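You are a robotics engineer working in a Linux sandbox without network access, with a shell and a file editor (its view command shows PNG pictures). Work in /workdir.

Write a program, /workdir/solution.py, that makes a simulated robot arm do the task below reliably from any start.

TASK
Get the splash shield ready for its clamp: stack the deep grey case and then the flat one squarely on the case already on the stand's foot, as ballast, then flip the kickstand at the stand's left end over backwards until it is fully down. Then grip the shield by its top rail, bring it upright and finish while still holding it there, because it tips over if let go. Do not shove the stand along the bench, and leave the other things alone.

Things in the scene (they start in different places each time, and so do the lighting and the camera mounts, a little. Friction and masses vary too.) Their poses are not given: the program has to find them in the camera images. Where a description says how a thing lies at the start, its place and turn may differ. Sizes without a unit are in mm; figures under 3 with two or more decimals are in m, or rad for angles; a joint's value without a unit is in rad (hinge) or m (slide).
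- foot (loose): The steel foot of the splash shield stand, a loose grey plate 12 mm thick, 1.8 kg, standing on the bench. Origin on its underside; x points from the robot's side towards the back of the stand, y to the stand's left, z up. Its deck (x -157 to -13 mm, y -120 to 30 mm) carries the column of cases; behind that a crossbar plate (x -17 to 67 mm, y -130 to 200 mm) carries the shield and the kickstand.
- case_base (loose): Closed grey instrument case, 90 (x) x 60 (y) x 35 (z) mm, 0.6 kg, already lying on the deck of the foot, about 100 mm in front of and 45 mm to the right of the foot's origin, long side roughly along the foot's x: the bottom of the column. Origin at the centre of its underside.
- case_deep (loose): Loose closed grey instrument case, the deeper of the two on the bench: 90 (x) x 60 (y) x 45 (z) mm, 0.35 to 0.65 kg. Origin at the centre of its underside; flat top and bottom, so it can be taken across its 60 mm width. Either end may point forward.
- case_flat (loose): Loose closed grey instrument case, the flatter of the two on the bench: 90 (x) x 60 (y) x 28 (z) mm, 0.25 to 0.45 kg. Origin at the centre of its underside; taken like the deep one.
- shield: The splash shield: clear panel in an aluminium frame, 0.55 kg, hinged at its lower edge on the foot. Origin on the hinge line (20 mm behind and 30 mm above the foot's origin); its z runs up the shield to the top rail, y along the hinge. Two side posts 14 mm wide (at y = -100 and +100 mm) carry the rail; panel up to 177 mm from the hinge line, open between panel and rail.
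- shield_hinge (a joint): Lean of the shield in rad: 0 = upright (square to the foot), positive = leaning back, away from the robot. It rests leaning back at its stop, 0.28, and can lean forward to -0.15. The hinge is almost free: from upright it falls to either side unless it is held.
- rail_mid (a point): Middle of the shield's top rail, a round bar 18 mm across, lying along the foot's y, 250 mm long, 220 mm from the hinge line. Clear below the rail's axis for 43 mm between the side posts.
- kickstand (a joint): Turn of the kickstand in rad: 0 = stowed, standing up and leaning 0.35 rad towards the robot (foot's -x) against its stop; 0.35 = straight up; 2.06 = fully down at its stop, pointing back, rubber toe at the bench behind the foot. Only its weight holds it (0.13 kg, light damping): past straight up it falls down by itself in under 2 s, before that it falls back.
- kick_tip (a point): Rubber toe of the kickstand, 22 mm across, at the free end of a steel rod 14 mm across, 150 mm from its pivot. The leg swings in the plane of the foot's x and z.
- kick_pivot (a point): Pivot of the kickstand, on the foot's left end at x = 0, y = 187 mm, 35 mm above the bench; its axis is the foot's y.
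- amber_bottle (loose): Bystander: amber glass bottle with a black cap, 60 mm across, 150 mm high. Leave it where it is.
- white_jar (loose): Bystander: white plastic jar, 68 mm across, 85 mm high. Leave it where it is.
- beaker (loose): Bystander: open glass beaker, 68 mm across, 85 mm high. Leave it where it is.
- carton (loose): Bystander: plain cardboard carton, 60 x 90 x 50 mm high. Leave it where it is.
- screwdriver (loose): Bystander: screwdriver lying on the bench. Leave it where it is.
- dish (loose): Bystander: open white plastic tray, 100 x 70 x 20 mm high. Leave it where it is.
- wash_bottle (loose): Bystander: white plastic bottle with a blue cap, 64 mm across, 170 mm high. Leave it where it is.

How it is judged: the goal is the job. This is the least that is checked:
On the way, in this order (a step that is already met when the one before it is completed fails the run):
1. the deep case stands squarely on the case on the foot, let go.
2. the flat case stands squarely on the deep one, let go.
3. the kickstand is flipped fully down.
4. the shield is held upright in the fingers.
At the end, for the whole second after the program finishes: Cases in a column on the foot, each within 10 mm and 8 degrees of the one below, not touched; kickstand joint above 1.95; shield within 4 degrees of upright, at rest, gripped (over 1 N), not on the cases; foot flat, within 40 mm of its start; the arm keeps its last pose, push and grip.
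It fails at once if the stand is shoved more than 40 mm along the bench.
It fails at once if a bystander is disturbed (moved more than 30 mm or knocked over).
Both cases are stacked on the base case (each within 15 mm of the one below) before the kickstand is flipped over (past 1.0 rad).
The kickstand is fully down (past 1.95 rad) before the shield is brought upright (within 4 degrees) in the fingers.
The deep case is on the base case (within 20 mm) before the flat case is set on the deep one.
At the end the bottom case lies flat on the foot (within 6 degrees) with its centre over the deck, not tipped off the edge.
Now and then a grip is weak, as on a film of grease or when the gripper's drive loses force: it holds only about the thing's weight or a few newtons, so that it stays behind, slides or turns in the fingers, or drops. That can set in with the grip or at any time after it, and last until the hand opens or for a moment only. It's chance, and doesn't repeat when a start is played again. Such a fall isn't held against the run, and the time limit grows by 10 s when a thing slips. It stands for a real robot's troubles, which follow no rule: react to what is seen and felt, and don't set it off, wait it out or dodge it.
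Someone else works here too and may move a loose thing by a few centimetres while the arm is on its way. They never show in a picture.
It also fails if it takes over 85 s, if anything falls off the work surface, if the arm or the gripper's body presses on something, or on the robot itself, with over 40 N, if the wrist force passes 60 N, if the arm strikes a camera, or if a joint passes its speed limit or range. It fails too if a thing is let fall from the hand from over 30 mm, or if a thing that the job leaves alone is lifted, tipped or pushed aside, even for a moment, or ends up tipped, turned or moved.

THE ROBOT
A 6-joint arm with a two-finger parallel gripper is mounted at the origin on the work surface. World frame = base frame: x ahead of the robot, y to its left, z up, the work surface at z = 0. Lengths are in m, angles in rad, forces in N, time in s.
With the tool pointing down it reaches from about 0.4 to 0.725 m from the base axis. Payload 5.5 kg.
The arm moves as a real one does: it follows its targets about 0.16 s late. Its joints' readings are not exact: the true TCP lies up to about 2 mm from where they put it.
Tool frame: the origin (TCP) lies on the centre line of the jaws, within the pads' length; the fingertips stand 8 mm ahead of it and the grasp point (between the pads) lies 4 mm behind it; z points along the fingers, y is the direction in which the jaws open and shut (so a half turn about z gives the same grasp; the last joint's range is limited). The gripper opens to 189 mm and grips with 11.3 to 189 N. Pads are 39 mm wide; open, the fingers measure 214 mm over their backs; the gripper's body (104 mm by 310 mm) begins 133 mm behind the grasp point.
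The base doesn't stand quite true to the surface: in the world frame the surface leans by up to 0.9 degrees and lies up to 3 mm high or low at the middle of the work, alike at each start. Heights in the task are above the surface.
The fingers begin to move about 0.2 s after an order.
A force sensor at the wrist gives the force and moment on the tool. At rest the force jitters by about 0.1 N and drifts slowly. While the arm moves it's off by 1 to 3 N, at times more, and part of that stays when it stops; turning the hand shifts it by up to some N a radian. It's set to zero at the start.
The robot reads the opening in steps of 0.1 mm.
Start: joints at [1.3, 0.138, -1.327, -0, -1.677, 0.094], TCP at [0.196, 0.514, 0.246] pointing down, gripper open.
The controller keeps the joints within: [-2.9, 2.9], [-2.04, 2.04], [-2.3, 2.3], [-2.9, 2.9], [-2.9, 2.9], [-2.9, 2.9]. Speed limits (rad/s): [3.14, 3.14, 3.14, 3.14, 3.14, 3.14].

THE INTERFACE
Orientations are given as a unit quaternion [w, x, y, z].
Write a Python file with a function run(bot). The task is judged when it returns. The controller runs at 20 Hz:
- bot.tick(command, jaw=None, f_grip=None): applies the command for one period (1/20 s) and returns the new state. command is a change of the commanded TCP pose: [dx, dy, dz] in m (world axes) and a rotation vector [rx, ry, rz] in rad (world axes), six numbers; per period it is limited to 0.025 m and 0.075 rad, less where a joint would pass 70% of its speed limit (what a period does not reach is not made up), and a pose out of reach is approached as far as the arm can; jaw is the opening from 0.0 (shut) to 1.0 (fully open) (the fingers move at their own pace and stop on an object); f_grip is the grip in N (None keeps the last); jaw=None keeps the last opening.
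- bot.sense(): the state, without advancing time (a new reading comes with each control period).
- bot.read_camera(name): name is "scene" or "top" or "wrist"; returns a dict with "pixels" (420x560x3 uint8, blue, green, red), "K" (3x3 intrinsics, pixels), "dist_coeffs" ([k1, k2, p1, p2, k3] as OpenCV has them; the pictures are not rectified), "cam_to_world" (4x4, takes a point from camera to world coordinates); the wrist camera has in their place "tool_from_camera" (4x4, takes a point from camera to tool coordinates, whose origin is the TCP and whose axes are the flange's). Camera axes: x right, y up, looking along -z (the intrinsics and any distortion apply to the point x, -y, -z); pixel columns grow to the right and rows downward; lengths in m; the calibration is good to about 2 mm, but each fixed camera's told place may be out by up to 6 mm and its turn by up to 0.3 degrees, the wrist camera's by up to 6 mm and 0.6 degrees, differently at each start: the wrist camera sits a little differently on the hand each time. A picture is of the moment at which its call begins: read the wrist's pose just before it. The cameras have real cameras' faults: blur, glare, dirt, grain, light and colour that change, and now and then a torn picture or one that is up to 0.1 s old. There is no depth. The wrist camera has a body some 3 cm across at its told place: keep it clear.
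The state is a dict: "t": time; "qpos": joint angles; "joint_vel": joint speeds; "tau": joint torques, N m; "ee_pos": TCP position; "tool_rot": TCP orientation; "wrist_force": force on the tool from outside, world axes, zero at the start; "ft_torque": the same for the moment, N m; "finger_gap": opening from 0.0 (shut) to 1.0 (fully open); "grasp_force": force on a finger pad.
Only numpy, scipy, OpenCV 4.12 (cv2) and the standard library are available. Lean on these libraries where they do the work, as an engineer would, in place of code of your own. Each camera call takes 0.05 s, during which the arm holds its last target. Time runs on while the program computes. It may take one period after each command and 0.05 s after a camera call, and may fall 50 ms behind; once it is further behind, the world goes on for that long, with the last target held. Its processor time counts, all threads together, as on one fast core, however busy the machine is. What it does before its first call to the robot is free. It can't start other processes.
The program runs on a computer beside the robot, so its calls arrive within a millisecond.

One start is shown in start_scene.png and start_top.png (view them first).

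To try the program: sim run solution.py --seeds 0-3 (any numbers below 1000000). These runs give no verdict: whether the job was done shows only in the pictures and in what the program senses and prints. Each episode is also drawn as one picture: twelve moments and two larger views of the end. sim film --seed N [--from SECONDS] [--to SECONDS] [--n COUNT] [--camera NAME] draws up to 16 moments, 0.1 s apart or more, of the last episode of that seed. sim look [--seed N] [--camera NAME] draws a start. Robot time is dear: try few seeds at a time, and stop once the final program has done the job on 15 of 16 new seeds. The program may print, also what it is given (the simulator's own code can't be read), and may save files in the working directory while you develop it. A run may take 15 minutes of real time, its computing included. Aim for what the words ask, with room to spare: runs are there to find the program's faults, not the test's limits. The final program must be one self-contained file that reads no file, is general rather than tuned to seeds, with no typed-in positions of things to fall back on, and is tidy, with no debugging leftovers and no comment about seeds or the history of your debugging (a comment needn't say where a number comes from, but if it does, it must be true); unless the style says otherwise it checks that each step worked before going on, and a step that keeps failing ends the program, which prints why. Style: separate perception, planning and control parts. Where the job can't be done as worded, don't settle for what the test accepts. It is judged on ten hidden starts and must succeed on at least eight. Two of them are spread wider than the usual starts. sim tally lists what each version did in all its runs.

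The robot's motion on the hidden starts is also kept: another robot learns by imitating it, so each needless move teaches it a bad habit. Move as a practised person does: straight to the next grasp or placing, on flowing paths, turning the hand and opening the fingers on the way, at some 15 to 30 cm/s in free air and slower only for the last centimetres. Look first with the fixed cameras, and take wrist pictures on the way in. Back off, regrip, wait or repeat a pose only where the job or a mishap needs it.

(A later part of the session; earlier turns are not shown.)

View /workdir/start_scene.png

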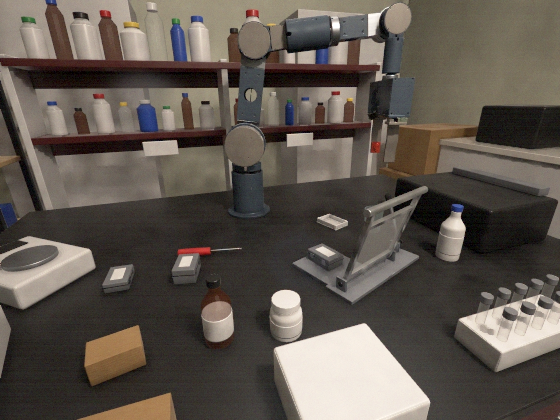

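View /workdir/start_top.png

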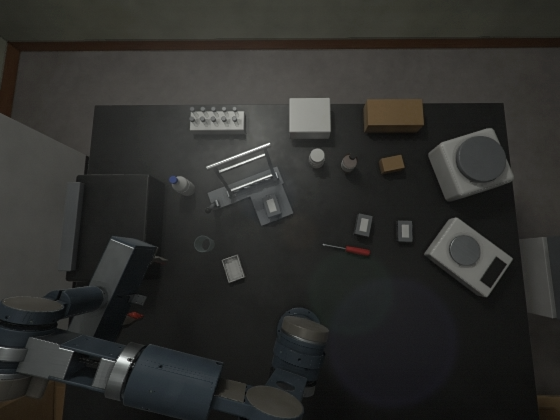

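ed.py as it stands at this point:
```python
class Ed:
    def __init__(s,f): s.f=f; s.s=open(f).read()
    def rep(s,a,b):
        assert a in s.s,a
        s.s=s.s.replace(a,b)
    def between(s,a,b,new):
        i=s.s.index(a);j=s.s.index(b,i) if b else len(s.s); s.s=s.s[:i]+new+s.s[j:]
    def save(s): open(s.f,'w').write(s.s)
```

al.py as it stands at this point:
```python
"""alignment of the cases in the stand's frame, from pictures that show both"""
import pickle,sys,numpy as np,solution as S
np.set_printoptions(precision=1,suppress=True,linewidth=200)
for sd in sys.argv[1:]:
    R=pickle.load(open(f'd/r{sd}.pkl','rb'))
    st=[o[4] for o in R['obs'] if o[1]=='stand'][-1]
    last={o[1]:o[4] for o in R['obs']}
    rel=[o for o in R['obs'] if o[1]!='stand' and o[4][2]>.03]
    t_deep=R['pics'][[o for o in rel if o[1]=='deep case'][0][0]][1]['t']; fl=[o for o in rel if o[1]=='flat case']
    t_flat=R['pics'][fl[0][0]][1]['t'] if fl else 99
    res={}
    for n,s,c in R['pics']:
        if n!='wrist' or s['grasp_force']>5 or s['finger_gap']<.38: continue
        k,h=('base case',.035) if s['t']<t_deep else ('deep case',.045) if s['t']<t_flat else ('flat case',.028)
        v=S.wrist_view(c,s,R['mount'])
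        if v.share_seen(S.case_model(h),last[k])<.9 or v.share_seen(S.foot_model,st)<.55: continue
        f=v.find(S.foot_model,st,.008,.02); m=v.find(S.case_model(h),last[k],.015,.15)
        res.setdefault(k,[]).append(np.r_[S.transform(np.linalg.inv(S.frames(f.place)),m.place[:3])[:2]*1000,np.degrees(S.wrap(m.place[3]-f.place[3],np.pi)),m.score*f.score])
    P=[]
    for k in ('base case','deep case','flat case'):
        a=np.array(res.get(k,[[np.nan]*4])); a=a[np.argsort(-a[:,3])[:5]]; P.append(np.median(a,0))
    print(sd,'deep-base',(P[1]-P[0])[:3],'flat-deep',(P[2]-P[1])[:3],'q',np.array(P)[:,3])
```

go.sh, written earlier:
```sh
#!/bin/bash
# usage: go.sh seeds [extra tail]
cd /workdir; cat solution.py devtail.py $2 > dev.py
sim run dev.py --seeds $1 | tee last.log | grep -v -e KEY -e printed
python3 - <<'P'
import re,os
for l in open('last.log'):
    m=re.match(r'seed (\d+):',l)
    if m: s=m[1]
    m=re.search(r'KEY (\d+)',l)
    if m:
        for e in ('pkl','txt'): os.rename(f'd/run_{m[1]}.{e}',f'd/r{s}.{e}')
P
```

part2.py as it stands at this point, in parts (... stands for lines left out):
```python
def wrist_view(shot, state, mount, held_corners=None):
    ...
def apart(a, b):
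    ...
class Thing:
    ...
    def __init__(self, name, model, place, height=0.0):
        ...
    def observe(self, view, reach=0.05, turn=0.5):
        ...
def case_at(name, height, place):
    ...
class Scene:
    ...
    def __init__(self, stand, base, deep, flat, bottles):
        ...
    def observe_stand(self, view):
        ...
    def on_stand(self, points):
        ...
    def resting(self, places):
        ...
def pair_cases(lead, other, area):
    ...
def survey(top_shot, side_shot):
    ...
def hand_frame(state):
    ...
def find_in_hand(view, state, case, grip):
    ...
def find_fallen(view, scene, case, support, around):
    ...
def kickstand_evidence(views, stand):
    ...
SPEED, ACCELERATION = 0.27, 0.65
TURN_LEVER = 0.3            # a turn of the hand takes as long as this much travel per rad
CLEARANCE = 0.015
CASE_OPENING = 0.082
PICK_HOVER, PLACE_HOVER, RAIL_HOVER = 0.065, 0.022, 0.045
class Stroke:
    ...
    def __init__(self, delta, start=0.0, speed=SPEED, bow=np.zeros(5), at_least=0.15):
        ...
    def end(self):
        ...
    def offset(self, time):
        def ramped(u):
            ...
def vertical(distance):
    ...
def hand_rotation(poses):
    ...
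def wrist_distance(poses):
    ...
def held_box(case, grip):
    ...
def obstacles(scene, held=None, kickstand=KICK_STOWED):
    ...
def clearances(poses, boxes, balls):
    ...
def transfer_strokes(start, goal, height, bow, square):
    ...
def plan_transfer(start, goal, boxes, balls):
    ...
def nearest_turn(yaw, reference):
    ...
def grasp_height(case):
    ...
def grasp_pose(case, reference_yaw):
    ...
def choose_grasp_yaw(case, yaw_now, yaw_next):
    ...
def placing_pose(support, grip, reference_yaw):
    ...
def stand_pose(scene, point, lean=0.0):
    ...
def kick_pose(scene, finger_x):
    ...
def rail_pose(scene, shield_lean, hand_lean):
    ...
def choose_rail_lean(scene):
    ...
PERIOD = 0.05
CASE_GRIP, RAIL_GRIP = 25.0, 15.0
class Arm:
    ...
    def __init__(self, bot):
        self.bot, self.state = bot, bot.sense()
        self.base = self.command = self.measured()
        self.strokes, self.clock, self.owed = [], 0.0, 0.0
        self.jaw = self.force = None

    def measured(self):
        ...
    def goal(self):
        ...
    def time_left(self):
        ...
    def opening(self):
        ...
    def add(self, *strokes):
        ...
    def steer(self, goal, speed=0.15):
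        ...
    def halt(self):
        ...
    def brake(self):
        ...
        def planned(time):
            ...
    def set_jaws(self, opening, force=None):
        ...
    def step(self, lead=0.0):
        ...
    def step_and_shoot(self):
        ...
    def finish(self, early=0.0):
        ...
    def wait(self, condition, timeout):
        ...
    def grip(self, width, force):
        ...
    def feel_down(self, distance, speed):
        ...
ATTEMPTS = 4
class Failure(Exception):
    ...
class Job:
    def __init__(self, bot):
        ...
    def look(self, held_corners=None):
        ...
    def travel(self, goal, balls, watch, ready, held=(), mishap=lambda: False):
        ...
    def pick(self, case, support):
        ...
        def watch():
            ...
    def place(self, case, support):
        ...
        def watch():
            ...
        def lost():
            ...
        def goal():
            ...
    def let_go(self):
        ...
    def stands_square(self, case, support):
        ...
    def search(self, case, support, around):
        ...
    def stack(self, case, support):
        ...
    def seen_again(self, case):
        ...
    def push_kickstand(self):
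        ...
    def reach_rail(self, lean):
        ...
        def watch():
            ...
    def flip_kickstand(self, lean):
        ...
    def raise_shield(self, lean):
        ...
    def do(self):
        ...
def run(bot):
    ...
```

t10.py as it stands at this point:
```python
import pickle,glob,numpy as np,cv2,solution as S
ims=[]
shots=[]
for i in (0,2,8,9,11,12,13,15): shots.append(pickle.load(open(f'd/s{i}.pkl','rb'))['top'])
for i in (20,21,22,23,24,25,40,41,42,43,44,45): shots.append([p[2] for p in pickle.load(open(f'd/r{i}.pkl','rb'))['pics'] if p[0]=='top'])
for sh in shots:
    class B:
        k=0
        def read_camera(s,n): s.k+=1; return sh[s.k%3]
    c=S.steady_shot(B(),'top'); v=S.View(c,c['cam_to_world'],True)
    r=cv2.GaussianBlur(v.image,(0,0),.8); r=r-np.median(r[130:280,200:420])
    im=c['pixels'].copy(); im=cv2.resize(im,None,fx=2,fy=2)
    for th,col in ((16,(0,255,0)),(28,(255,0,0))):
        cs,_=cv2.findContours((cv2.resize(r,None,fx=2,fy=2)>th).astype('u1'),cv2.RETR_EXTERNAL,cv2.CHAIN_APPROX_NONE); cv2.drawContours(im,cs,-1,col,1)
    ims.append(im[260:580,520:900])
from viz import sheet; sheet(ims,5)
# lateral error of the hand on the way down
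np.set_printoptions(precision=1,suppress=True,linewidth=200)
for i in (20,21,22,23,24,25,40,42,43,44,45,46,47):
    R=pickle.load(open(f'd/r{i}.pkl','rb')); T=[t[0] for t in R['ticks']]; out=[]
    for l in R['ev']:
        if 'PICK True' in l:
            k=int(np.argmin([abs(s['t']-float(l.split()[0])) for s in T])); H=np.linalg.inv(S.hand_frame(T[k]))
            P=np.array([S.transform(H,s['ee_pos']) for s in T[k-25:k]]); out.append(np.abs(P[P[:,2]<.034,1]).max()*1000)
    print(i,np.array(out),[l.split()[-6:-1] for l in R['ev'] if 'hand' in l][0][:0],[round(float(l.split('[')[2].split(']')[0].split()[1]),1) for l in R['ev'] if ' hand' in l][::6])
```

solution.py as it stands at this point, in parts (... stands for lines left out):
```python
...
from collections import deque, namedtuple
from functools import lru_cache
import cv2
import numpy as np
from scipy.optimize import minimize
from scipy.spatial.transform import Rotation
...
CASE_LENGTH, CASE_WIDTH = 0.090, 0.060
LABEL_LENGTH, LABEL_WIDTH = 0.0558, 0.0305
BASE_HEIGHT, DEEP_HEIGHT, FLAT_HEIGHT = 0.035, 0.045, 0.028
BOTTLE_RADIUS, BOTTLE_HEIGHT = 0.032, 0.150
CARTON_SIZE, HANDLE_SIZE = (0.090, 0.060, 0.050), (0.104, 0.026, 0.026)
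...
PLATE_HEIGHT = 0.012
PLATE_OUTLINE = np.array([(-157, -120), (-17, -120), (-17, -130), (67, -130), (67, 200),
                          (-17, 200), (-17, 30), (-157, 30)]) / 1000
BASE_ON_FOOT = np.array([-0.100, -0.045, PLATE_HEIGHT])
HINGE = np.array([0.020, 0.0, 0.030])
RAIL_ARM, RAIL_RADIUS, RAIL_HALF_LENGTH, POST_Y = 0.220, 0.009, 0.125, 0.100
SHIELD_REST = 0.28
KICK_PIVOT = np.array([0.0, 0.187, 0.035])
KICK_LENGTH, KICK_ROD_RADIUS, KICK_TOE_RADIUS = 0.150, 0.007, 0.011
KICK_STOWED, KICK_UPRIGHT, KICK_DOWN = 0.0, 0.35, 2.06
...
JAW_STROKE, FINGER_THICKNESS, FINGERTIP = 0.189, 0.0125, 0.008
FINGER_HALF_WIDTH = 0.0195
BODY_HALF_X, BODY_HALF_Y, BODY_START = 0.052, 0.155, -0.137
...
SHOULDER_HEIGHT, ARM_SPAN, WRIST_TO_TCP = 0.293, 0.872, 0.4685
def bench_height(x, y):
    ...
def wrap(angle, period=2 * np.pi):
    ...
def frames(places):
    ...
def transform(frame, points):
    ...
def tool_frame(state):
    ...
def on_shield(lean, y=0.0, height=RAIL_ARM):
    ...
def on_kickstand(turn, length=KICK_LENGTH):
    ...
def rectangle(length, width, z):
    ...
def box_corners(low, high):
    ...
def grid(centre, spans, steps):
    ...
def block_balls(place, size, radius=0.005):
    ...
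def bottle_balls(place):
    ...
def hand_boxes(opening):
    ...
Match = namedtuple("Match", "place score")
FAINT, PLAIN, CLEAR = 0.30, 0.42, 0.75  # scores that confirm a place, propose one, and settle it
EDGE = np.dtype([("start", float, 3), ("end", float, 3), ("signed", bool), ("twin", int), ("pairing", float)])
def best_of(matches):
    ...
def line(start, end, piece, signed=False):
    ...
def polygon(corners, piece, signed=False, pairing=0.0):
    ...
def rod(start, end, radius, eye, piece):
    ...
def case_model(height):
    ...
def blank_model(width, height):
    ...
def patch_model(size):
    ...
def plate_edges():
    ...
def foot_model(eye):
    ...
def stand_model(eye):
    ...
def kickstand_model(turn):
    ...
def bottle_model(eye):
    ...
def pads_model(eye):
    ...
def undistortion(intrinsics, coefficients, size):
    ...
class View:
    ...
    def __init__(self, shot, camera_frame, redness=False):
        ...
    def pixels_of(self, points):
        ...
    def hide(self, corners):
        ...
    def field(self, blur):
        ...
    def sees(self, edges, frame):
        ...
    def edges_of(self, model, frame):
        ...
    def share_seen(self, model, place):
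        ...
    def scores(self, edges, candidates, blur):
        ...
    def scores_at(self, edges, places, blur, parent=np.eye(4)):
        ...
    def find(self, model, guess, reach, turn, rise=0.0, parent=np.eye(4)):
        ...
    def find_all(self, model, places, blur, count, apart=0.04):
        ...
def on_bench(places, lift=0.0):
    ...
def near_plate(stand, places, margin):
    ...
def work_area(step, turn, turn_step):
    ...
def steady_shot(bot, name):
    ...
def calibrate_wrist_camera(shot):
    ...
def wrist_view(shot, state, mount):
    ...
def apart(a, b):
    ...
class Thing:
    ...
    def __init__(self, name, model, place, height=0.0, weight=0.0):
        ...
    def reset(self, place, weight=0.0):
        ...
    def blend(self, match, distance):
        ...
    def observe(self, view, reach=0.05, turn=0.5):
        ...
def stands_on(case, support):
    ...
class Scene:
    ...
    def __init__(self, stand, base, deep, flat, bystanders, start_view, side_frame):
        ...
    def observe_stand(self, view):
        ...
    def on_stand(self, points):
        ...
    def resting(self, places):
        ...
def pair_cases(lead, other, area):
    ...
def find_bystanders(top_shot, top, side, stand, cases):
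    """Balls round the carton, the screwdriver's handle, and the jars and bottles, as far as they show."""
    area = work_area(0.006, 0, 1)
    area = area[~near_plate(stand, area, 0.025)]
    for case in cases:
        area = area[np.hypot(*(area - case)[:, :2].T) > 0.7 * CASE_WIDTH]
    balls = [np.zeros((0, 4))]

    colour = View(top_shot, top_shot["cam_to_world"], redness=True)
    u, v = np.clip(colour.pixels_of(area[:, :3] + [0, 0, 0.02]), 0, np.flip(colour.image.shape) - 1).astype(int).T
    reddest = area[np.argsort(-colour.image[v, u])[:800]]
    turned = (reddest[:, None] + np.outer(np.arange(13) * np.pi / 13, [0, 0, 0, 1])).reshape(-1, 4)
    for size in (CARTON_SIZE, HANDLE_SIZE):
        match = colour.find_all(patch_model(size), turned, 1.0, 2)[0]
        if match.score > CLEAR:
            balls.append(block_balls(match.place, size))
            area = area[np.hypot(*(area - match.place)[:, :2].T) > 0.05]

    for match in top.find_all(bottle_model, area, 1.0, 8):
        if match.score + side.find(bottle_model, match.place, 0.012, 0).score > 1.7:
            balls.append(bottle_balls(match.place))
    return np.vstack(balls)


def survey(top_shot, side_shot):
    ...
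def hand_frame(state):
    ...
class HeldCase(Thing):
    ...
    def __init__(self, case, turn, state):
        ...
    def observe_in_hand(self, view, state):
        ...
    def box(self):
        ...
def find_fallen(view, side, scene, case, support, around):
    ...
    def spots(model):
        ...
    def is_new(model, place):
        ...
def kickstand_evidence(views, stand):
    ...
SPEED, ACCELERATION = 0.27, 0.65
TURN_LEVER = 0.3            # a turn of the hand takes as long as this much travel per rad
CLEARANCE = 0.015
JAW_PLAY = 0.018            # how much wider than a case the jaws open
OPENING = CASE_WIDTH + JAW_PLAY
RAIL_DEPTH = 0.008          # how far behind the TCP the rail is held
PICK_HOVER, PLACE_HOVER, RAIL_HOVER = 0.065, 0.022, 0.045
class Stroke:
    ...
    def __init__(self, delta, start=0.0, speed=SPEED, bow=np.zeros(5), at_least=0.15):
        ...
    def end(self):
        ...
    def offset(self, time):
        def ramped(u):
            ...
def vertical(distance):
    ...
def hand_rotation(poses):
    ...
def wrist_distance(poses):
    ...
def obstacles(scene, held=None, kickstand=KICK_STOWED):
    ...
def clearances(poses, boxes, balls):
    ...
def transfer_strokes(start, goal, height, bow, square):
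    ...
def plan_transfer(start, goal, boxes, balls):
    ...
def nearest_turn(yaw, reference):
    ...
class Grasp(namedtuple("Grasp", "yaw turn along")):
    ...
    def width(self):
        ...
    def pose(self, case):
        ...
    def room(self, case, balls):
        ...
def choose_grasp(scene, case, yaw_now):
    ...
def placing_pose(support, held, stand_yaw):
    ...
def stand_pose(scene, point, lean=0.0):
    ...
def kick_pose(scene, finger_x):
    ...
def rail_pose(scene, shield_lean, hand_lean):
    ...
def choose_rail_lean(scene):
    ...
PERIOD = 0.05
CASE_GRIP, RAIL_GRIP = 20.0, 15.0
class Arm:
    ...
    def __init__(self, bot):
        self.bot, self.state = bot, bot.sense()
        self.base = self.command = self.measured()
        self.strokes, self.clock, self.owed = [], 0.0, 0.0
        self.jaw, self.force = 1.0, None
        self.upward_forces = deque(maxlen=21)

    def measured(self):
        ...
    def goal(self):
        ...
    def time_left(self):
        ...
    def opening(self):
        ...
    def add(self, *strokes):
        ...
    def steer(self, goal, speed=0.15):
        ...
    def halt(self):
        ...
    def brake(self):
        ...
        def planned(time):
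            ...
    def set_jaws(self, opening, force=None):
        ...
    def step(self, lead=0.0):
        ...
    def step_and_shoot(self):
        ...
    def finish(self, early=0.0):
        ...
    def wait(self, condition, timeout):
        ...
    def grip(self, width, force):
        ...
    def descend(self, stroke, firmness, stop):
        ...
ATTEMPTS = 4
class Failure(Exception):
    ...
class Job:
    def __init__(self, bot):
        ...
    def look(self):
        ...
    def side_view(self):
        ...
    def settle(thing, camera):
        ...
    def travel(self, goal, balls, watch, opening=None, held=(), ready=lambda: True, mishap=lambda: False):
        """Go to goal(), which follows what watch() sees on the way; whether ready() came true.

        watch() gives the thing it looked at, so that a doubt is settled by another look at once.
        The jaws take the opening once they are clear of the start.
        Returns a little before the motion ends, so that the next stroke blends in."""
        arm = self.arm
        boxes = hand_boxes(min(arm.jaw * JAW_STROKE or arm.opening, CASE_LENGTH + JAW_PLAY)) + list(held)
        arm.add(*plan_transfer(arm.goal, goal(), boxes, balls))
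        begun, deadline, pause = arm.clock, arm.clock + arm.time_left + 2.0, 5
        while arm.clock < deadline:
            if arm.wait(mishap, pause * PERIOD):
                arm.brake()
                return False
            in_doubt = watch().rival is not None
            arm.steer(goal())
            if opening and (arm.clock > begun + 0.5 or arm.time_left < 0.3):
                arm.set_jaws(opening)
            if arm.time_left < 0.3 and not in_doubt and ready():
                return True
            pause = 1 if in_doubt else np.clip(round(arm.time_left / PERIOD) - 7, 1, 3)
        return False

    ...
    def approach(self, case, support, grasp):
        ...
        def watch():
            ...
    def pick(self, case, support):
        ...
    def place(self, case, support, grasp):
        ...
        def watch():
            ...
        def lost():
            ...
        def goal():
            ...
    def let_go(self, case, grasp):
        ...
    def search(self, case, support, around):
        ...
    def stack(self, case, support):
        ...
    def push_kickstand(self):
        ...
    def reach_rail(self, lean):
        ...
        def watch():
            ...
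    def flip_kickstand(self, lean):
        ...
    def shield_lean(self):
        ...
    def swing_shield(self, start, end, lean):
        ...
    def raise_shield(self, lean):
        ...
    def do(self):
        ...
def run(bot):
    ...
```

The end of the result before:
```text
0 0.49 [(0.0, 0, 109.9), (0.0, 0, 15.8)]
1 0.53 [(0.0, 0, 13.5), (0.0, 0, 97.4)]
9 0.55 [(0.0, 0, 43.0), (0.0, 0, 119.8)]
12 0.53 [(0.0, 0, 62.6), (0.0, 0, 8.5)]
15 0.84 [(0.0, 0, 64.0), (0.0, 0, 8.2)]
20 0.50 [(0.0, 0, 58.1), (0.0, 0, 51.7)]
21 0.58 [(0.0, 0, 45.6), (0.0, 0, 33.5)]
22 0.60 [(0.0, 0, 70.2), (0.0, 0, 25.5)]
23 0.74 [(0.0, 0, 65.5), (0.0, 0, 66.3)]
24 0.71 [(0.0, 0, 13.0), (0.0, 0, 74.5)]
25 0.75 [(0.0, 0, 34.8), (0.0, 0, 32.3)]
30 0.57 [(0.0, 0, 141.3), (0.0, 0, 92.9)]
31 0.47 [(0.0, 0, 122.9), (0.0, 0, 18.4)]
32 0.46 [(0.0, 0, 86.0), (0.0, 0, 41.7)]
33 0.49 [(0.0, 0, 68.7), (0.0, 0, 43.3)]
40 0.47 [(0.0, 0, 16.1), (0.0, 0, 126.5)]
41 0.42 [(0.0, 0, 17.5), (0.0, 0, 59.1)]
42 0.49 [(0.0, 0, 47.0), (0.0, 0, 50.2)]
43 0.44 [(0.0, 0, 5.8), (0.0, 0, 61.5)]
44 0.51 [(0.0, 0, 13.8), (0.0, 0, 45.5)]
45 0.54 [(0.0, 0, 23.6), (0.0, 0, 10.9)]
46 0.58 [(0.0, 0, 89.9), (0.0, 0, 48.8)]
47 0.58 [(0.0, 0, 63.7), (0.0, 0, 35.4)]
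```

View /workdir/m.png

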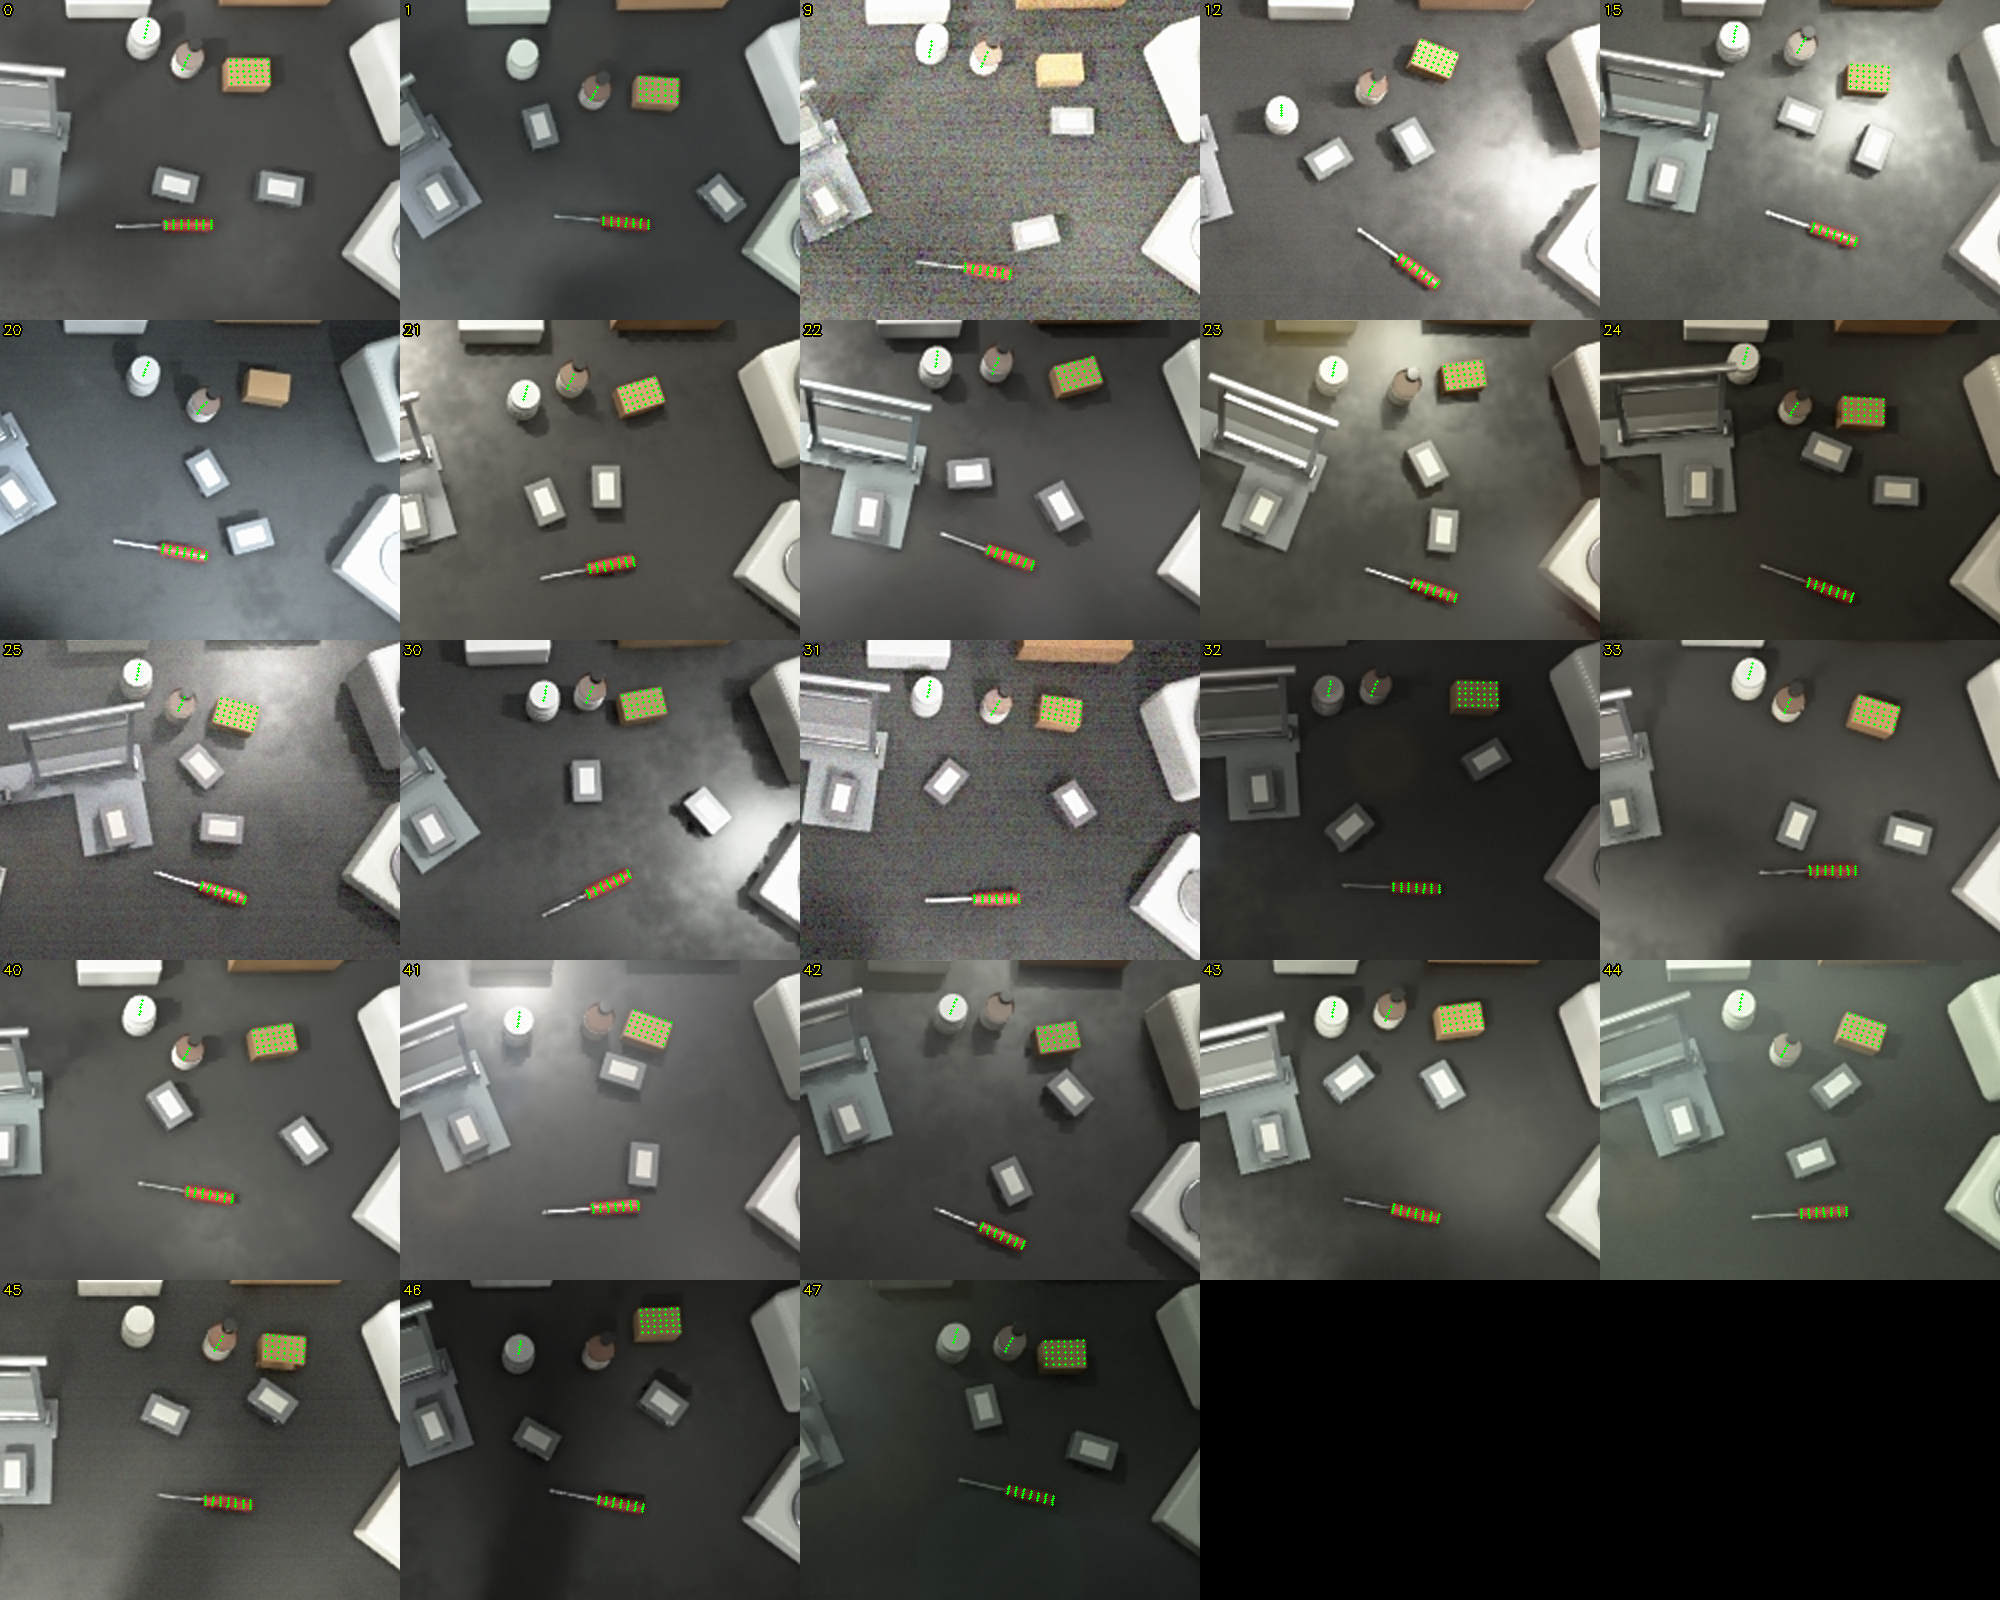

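```bash
cd /workdir; python3 - <<'E'
from ed import Ed
e=Ed('solution.py');rep,between=e.rep,e.between
rep("min(arm.jaw * JAW_STROKE or arm.opening, CASE","min(arm.opening, CASE");rep("self.jaw, self.force = 1.0, None","self.jaw = self.force = None")
rep("turned, 1.0, 2)[0]\n        if match.score > CLEAR:","turned, 1.0, 4)[0]\n        if match.score > 0.6:");rep("0.012, 0).score > 1.7","0.012, 0).score > 1.55")
e.save()
E
cat > inj2.py <<'E'

_room=Grasp.room
Grasp.room=lambda s,c,b: _room(s,c,b) if s.turn else -0.001
_kp=kick_pose;_K=[0]
def kick_pose(scene,x):
    if x>0 and not _K[0]: _K[0]=1; x=-0.04
    return _kp(scene,x)
_sl=Job.shield_lean;_W=[0]
def _shield_lean(self):
    r=_sl(self)
    if not _W[0]: _W[0]=1; self.arm.state=dict(self.arm.state,grasp_force=2.0)
    return r
Job.shield_lean=_shield_lean
E
./go.sh 41; ./go.sh 50,51 inj2.py; python3 al.py 41 50 51; grep -e OFFSET -e plan -e 'kick ' -e feel d/r5[01].txt
```

```text
seed 41: ran (22.95 s, 0.25 s of it while the program computed)
  peaks (forces smoothed over 0.04 s; joint_speed as a share of its limit): {'wrist_N': 16.64, 'joint_speed': 0.34}; upsets: ['case_deep was moved 15 mm at 3.4 s']
    Done: the shield is held -0.3 degrees from upright.
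seed 41 drawn, picture: /workdir/pics/film_44_41.png
1 run
seed 50: stopped at 30.60 s: the program stopped with an error, or used up its computing time (30.6 s, 0.25 s of it while the program computed)
  peaks (forces smoothed over 0.04 s; joint_speed as a share of its limit): {'wrist_N': 28.44, 'joint_speed': 0.35}
    Traceback (most recent call last):
      File "/workdir/dev.py", line 1224, in run
        pickle.dump({k: ([(o[:5] + ([tuple(m) for m in o[5]],)) for o in v] if k == 'obs' else v) for k, v in REC.items()}, open(f'd/run_{key}.pkl', 'wb'))
        ~~~~~~~~~~~^^^^^^^^^^^^^^^^^^^^^^^^^^^^^^^^^^^^^^^^^^^^^^^^^^^^^^^^^^^^^^^^^^^^^^^^^^^^^^^^^^^^^^^^^^^^^^^^^^^^^^^^^^^^^^^^^^^^^^^^^^^^^^^^^^^^^^^^
    OSError: [Errno 27] File too large
    the kickstand is not seen down
    The grip on the rail is weak; renewing it.
    Done: the shield is held 0.0 degrees from upright.
seed 51: stopped at 26.68 s: the program stopped with an error, or used up its computing time (26.68 s, 0.33 s of it while the program computed)
  peaks (forces smoothed over 0.04 s; joint_speed as a share of its limit): {'wrist_N': 14.89, 'joint_speed': 0.36}
    Traceback (most recent call last):
      File "/workdir/dev.py", line 1224, in run
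        pickle.dump({k: ([(o[:5] + ([tuple(m) for m in o[5]],)) for o in v] if k == 'obs' else v) for k, v in REC.items()}, open(f'd/run_{key}.pkl', 'wb'))
        ~~~~~~~~~~~^^^^^^^^^^^^^^^^^^^^^^^^^^^^^^^^^^^^^^^^^^^^^^^^^^^^^^^^^^^^^^^^^^^^^^^^^^^^^^^^^^^^^^^^^^^^^^^^^^^^^^^^^^^^^^^^^^^^^^^^^^^^^^^^^^^^^^^^
    OSError: [Errno 27] File too large
    the kickstand is not seen down
    The grip on the rail is weak; renewing it.
    Done: the shield is held 0.2 degrees from upright.
seed 50 drawn, picture: /workdir/pics/film_46_50.png
seed 51 drawn, picture: /workdir/pics/film_46_51.png
2 run
41 deep-base [-0.1  0.6 -0.9] flat-deep [0.3 0.1 0. ] q [1.2 1.  1.2]
Traceback (most recent call last):
  File "<stdin>", line 7, in <module>
FileNotFoundError: [Errno 2] No such file or directory: 'd/run_298055.txt' -> 'd/r50.txt'
Traceback (most recent call last):
  File "/workdir/al.py", line 5, in <module>
    R=pickle.load(open(f'd/r{sd}.pkl','rb'))
_pickle.UnpicklingError: pickle data was truncated
grep: d/r5[01].txt: No such file or directory
```

View /workdir/pics/film_46_50.png

```bash
cd /workdir; rm -f d/r5[01].pkl d/run_*; python3 - <<'E'
from ed import Ed
e=Ed('devtail.py')
e.rep("        pickle.dump({k:","        pics = REC.pop('pics')\n        for i in range(0, len(pics), 50): pickle.dump(pics[i:i + 50], open(f'd/run_{key}.p{i // 50}', 'wb'))\n        pickle.dump({k:");e.save()
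e=Ed('go.sh')
e.rep("        for e in ('pkl','txt'):","""        import pickle,glob
        R=pickle.load(open(f'd/run_{m[1]}.pkl','rb'));R['pics']=[]
        for f in sorted(glob.glob(f'd/run_{m[1]}.p[0-9]')): R['pics']+=pickle.load(open(f,'rb'));os.remove(f)
        pickle.dump(R,open(f'd/run_{m[1]}.pkl','wb'))
        for e in ('pkl','txt'):""");e.save()
E
df -h . | tail -1; cat solution.py | sed -n '/^# Control/,$p'
```

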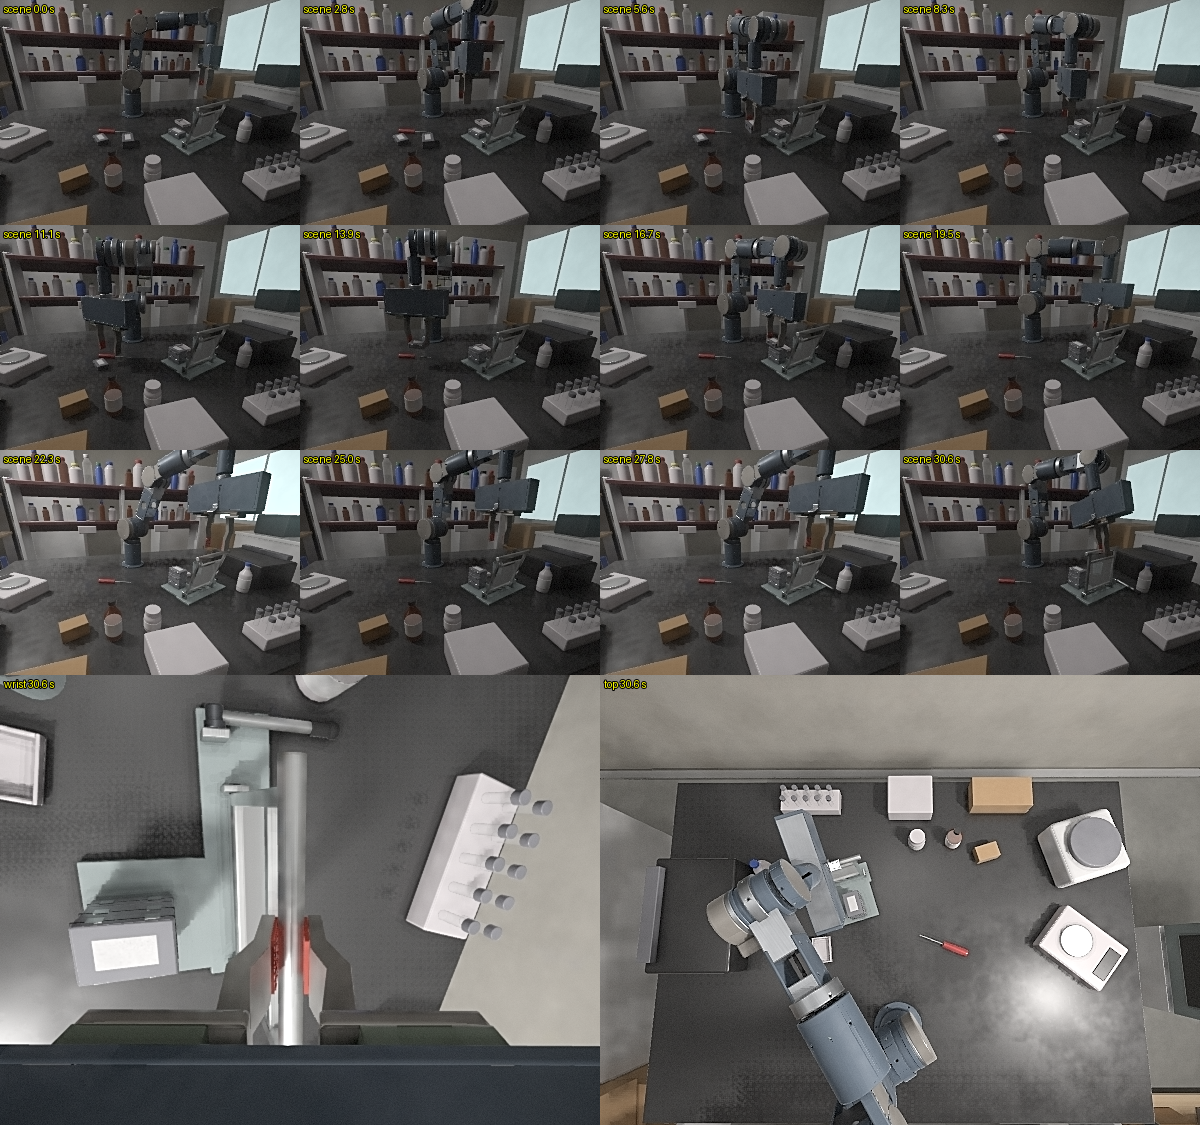

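```text
/dev/vda        252G  3.7G   78G   5% /
# Control: following the strokes, the jaws, and touch
# ======================================================================================

PERIOD = 0.05
CASE_GRIP, RAIL_GRIP = 20.0, 15.0


class Arm:
    """Follows the sum of all running strokes, so that a new one blends into the motion."""

    def __init__(self, bot):
        self.bot, self.state = bot, bot.sense()
        self.base = self.command = self.measured()
        self.strokes, self.clock, self.owed = [], 0.0, 0.0
        self.jaw = self.force = None
        self.upward_forces = deque(maxlen=21)

    def measured(self):
        frame = tool_frame(self.state)
        return np.r_[frame[:3, 3], np.arctan2(frame[1, 0], frame[0, 0]), np.arctan2(-frame[2, 1], -frame[2, 2])]

    @property
    def goal(self):
        return self.base + sum(stroke.delta for stroke in self.strokes)

    @property
    def time_left(self):
        return max([stroke.end - self.clock for stroke in self.strokes], default=0.0)

    @property
    def opening(self):
        return self.state["finger_gap"] * JAW_STROKE

    def add(self, *strokes):
        for stroke in strokes:
            stroke.start += self.clock
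            self.strokes.append(stroke)

    def steer(self, goal, speed=0.15):
        if np.abs(goal - self.goal).max() > 0.0003:
            self.add(Stroke(goal - self.goal, speed=speed, at_least=0.25))

    def halt(self):
        """Stop where the hand is now, easing off upwards by a hair."""
        self.strokes, self.base = [], np.r_[self.state["ee_pos"] + [0, 0, 0.0003], self.command[3:]]

    def brake(self):
        """Run out smoothly instead of finishing the strokes."""
        def planned(time):
            return self.base + sum(stroke.offset(time) for stroke in self.strokes)

        run_out = planned(self.clock + PERIOD) - planned(self.clock)
        self.base, self.strokes = planned(self.clock), []
        self.add(Stroke(1.5 * run_out, speed=1.0))

    def set_jaws(self, opening, force=None):
        self.jaw, self.force = opening / JAW_STROKE, force

    def step(self, lead=0.0):
        self.clock += PERIOD + self.owed + lead
        self.owed = lead
        for stroke in [stroke for stroke in self.strokes if stroke.end <= self.clock]:
            self.base = self.base + stroke.delta
            self.strokes.remove(stroke)
        change = self.base + sum(stroke.offset(self.clock) for stroke in self.strokes) - self.command
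        change /= max(1.0, np.linalg.norm(change[:3]) / 0.0245, np.linalg.norm(change[3:]) / 0.073)
        turn = (hand_rotation(self.command + change) * hand_rotation(self.command).inv()).as_rotvec()
        self.state = self.bot.tick(np.r_[change[:3], turn], self.jaw, self.force)
        self.command = self.command + change
        self.upward_forces.append(self.state["wrist_force"][2])

    def step_and_shoot(self):
        """A wrist picture on the move: the steps before and after make up for the period it takes."""
        self.step(lead=PERIOD / 2)
        return self.bot.read_camera("wrist")

    def finish(self, early=0.0):
        while self.time_left > early:
            self.step()

    def wait(self, condition, timeout):
        for _ in range(round(timeout / PERIOD)):
            if condition():
                return True
            self.step()
        return condition()

    def grip(self, width, force):
        """Shut the jaws; whether they stopped on something of this width."""
        self.set_jaws(0.0, force)
        self.wait(lambda: self.state["grasp_force"] > 0.7 * force and self.opening < width + 0.005, 1.0)
        return abs(self.opening - width) < 0.005

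    def descend(self, stroke, firmness, stop):
        """Follow a stroke until the wrist feels support, or stop() holds; whether it was cut short."""
        self.add(stroke)
        while self.time_left > 0:
            self.step()
            if stop() or self.upward_forces[-1] > np.median(self.upward_forces) + firmness:
                self.halt()
                return True
        return False


# ======================================================================================
# The job
# ======================================================================================

ATTEMPTS = 4


class Failure(Exception):
    """A step cannot be done."""


class Job:
    def __init__(self, bot):
        self.bot, self.arm = bot, Arm(bot)
        self.mount = calibrate_wrist_camera(bot.read_camera("wrist"))
        for _ in range(ATTEMPTS):
            self.scene = survey(steady_shot(bot, "top"), steady_shot(bot, "scene"))
            if self.scene:
                return
        raise Failure("the fixed cameras do not show the stand and both loose cases")

    def look(self):
        shot = self.arm.step_and_shoot()
        return wrist_view(shot, self.arm.state, self.mount)

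    def side_view(self):
        """The scene camera's picture, which serves when glare blinds the wrist camera."""
        return View(self.bot.read_camera("scene"), self.scene.side_frame)

    @staticmethod
    def settle(thing, camera):
        """Look at a thing, and once more if it seems to have moved."""
        thing.observe(camera())
        if thing.rival is not None:
            thing.observe(camera())

    def travel(self, goal, balls, watch, opening=None, held=(), ready=lambda: True, mishap=lambda: False):
        """Go to goal(), which follows what watch() sees on the way; whether ready() came true.

        watch() gives the thing it looked at, so that a doubt is settled by another look at once.
        The jaws take the opening once they are clear of the start.
        Returns a little before the motion ends, so that the next stroke blends in."""
        arm = self.arm
        boxes = hand_boxes(min(arm.opening, CASE_LENGTH + JAW_PLAY)) + list(held)
        arm.add(*plan_transfer(arm.goal, goal(), boxes, balls))
        begun, deadline, pause = arm.clock, arm.clock + arm.time_left + 2.0, 5
        while arm.clock < deadline:
            if arm.wait(mishap, pause * PERIOD):
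                arm.brake()
                return False
            in_doubt = watch().rival is not None
            arm.steer(goal())
            if opening and (arm.clock > begun + 0.5 or arm.time_left < 0.3):
                arm.set_jaws(opening)
            if arm.time_left < 0.3 and not in_doubt and ready():
                return True
            pause = 1 if in_doubt else np.clip(round(arm.time_left / PERIOD) - 7, 1, 3)
        return False

    # ---- the cases

    def approach(self, case, support, grasp):
        """Bring the open hand over a case; False if it is not seen, or was moved to where the grasp won't fit."""
        arm, scene = self.arm, self.scene
        expected, cramped = case.place, False

        def watch():
            nonlocal cramped
            view = self.look()
            if np.hypot(*(arm.state["ee_pos"] - case.place[:3])[:2]) > 0.2:
                scene.observe_stand(view)
                support.observe(view)
                return support
            case.observe(view)
            if arm.time_left == 0 and not case.in_sight and case.rival is None:
                self.settle(case, self.side_view)
            cramped = apart(case.place, expected) > 0.015 and grasp.room(case, obstacles(scene, case)) < 0.003
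            return case

        case.in_sight = False
        return self.travel(lambda: grasp.pose(case) + vertical(PICK_HOVER), obstacles(scene), watch,
                           grasp.width + JAW_PLAY, ready=lambda: case.in_sight and not cramped, mishap=lambda: cramped)

    def pick(self, case, support):
        """Take hold of a case; the grasp, and whether it is firm."""
        arm = self.arm
        for _ in range(2):
            grasp = choose_grasp(self.scene, case, arm.goal[3])
            if self.approach(case, support, grasp):
                break
            if not case.in_sight:
                return grasp, False
        else:
            return grasp, False
        arm.add(Stroke(grasp.pose(case) - arm.goal, speed=0.14))
        arm.step()
        self.settle(case, self.look)
        if apart(grasp.pose(case), arm.goal) > 0.006:
            arm.halt()
            return grasp, False
        arm.steer(grasp.pose(case))
        arm.finish(early=0.05)
        return grasp, arm.grip(grasp.width, CASE_GRIP) and arm.state["grasp_force"] > 0.5 * CASE_GRIP

    def place(self, case, support, grasp):
        """Carry the held case to the support and stand it there; False if it left the hand."""
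        arm, scene = self.arm, self.scene
        held = HeldCase(case, grasp.turn, arm.state)

        def watch():
            view = self.look()
            held.observe_in_hand(view, arm.state)
            view.hide(transform(tool_frame(arm.state), box_corners(*held.box())))
            support.observe(view)
            return support

        def lost():
            return arm.opening < grasp.width - 0.008

        def goal():
            return placing_pose(support, held, scene.stand.place[3])

        self.travel(lambda: goal() + vertical(PLACE_HOVER), obstacles(scene, case), watch,
                    held=[held.box()], mishap=lost)
        if lost():
            return False
        # A case that has shifted in the fingers may touch early, so the creeping starts higher.
        short = 0.010 if held.shifted else 0.0015
        if not arm.descend(Stroke(goal() + vertical(short) - arm.goal, speed=0.08), 10.0, lost):
            if not arm.descend(Stroke(vertical(-short - 0.05), speed=0.009), 4.0, lost):
                raise Failure(f"nothing bears the {case.name}")
        x, y, _ = transform(hand_frame(arm.state), held.place[:3])
        case.reset(np.array([x, y, support.place[2] + support.height, arm.command[3] - grasp.turn]), weight=10.0)
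        return not lost()

    def let_go(self, case, grasp):
        """Open the jaws and see where the case stands."""
        self.arm.set_jaws(grasp.width + JAW_PLAY)
        if not self.arm.wait(lambda: self.arm.opening > grasp.width + 0.004, 1.5):
            raise Failure("the jaws do not open")
        self.settle(case, self.look)
        if not case.in_sight:
            self.settle(case, self.side_view)

    def search(self, case, support, around):
        """Rise for a wider view and find a case that is not where it was expected."""
        arm, scene = self.arm, self.scene
        if arm.opening < OPENING:
            arm.set_jaws(OPENING)
        for height, back in ((0.17, 0.03), (0.25, 0.08)):
            yaw = arm.goal[3]
            post = np.array([around[0] - back * np.cos(yaw), around[1] - back * np.sin(yaw), height, yaw, 0])
            arm.add(*plan_transfer(arm.goal, post, hand_boxes(OPENING), obstacles(scene, case)))
            arm.finish()
            arm.wait(lambda: np.abs(arm.state["joint_vel"]).max() < 0.1, 0.4)
            view = self.look()
            for other in scene.cases:
                if other is not case:
                    other.observe(view, 0.02, 0.3)
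            found = find_fallen(view, self.side_view(), scene, case, support, around)
            if found:
                case.reset(found[0])
                case.model = found[1]
                return
        raise Failure(f"the {case.name} is not to be found lying flat")

    def stack(self, case, support):
        for _ in range(ATTEMPTS):
            grasp, gripped = self.pick(case, support)
            if gripped and not self.place(case, support, grasp):
                trouble = "slipped out of the hand"
                self.search(case, support, self.arm.state["ee_pos"][:2])
            else:
                trouble = "does not stand squarely" if gripped else "was not gripped firmly"
                self.let_go(case, grasp)
                if not case.in_sight:
                    self.search(case, support, case.place[:2])
            if stands_on(case, support):
                return
            print(f"The {case.name} {trouble}.")
        raise Failure(f"the {case.name} could not be stacked in {ATTEMPTS} attempts")

    # ---- the kickstand and the shield

    def push_kickstand(self):
        """Push the toe past upright with the back of a finger."""
        arm, scene = self.arm, self.scene
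        before = on_kickstand(KICK_STOWED)[0] - KICK_TOE_RADIUS - 0.022
        if not self.travel(lambda: kick_pose(scene, before), obstacles(scene),
                           lambda: scene.observe_stand(self.look()), OPENING):
            raise Failure("the pictures disagree on where the stand is")
        arm.add(Stroke(kick_pose(scene, 0.025) - arm.goal, speed=0.13))
        arm.finish(early=0.2)

    def reach_rail(self, lean):
        """Bring the open hand over the rail; whether the kickstand is seen down on the way."""
        scene, down = self.scene, False

        def watch():
            nonlocal down
            view = self.look()
            scene.observe_stand(view)
            if self.arm.time_left < 0.3:
                lying, stowed = kickstand_evidence([view, self.side_view()], scene.stand.place)
                down = lying > stowed + 0.15
            return scene.stand

        return self.travel(lambda: rail_pose(scene, SHIELD_REST, lean) + vertical(RAIL_HOVER),
                           obstacles(scene, kickstand=KICK_DOWN), watch, ready=lambda: down)

    def flip_kickstand(self, lean):
        for _ in range(ATTEMPTS - 1):
            self.push_kickstand()
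            if self.reach_rail(lean):
                return
            print("the kickstand is not seen down")
        raise Failure("the kickstand does not go down")

    def shield_lean(self):
        """The held shield's lean, from the hand's place over the foot as the wrist camera sees it."""
        foot = Thing("foot", foot_model, self.scene.stand.place)
        self.settle(foot, self.look)
        rail = transform(tool_frame(self.arm.state), [0, 0, -RAIL_DEPTH])
        x, _, z = transform(np.linalg.inv(frames(foot.place)), rail) - HINGE
        return np.arctan2(x, z)

    def swing_shield(self, start, end, lean):
        first, middle, last = (rail_pose(self.scene, angle, lean) for angle in (start, (start + end) / 2, end))
        self.arm.add(Stroke(last - first, speed=0.12, bow=middle - (first + last) / 2, at_least=1.0))
        self.arm.finish()
        self.arm.wait(lambda: np.abs(self.arm.state["joint_vel"]).max() < 0.015, 0.6)

    def raise_shield(self, lean):
        """Grip the rail, swing it about the hinge and check that it is held upright."""
        arm = self.arm
        # Shutting a little in front of the rail lifts the shield off its stop instead of pressing on it.
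        gripped = SHIELD_REST - 0.012
        arm.add(Stroke(rail_pose(self.scene, gripped, lean) - arm.goal, speed=0.14))
        arm.finish(early=0.1)
        if not arm.grip(2 * RAIL_RADIUS, RAIL_GRIP):
            raise Failure("the jaws did not shut on the rail")
        self.swing_shield(gripped, 0.0, lean)
        for _ in range(ATTEMPTS):
            if abs(arm.opening - 2 * RAIL_RADIUS) > 0.005:
                raise Failure("the rail has left the hand")
            error = self.shield_lean()
            if arm.state["grasp_force"] < 0.5 * RAIL_GRIP:
                print("The grip on the rail is weak; renewing it.")
                arm.set_jaws(0.03)
                arm.wait(lambda: arm.opening > 0.026, 0.6)
                arm.grip(2 * RAIL_RADIUS, RAIL_GRIP)
            elif abs(error) > 0.035:
                self.swing_shield(error, 0.0, lean)
            else:
                print(f"Done: the shield is held {np.degrees(error):.1f} degrees from upright.")
                return
        raise Failure("the shield is not held firmly upright")

    def do(self):
        scene = self.scene
        self.stack(scene.deep, scene.base)
        self.stack(scene.flat, scene.deep)
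        lean = choose_rail_lean(scene)
        self.flip_kickstand(lean)
        self.raise_shield(lean)


def run(bot):
    try:
        Job(bot).do()
    except Failure as failure:
        print(f"Stopped: {failure}.")
```

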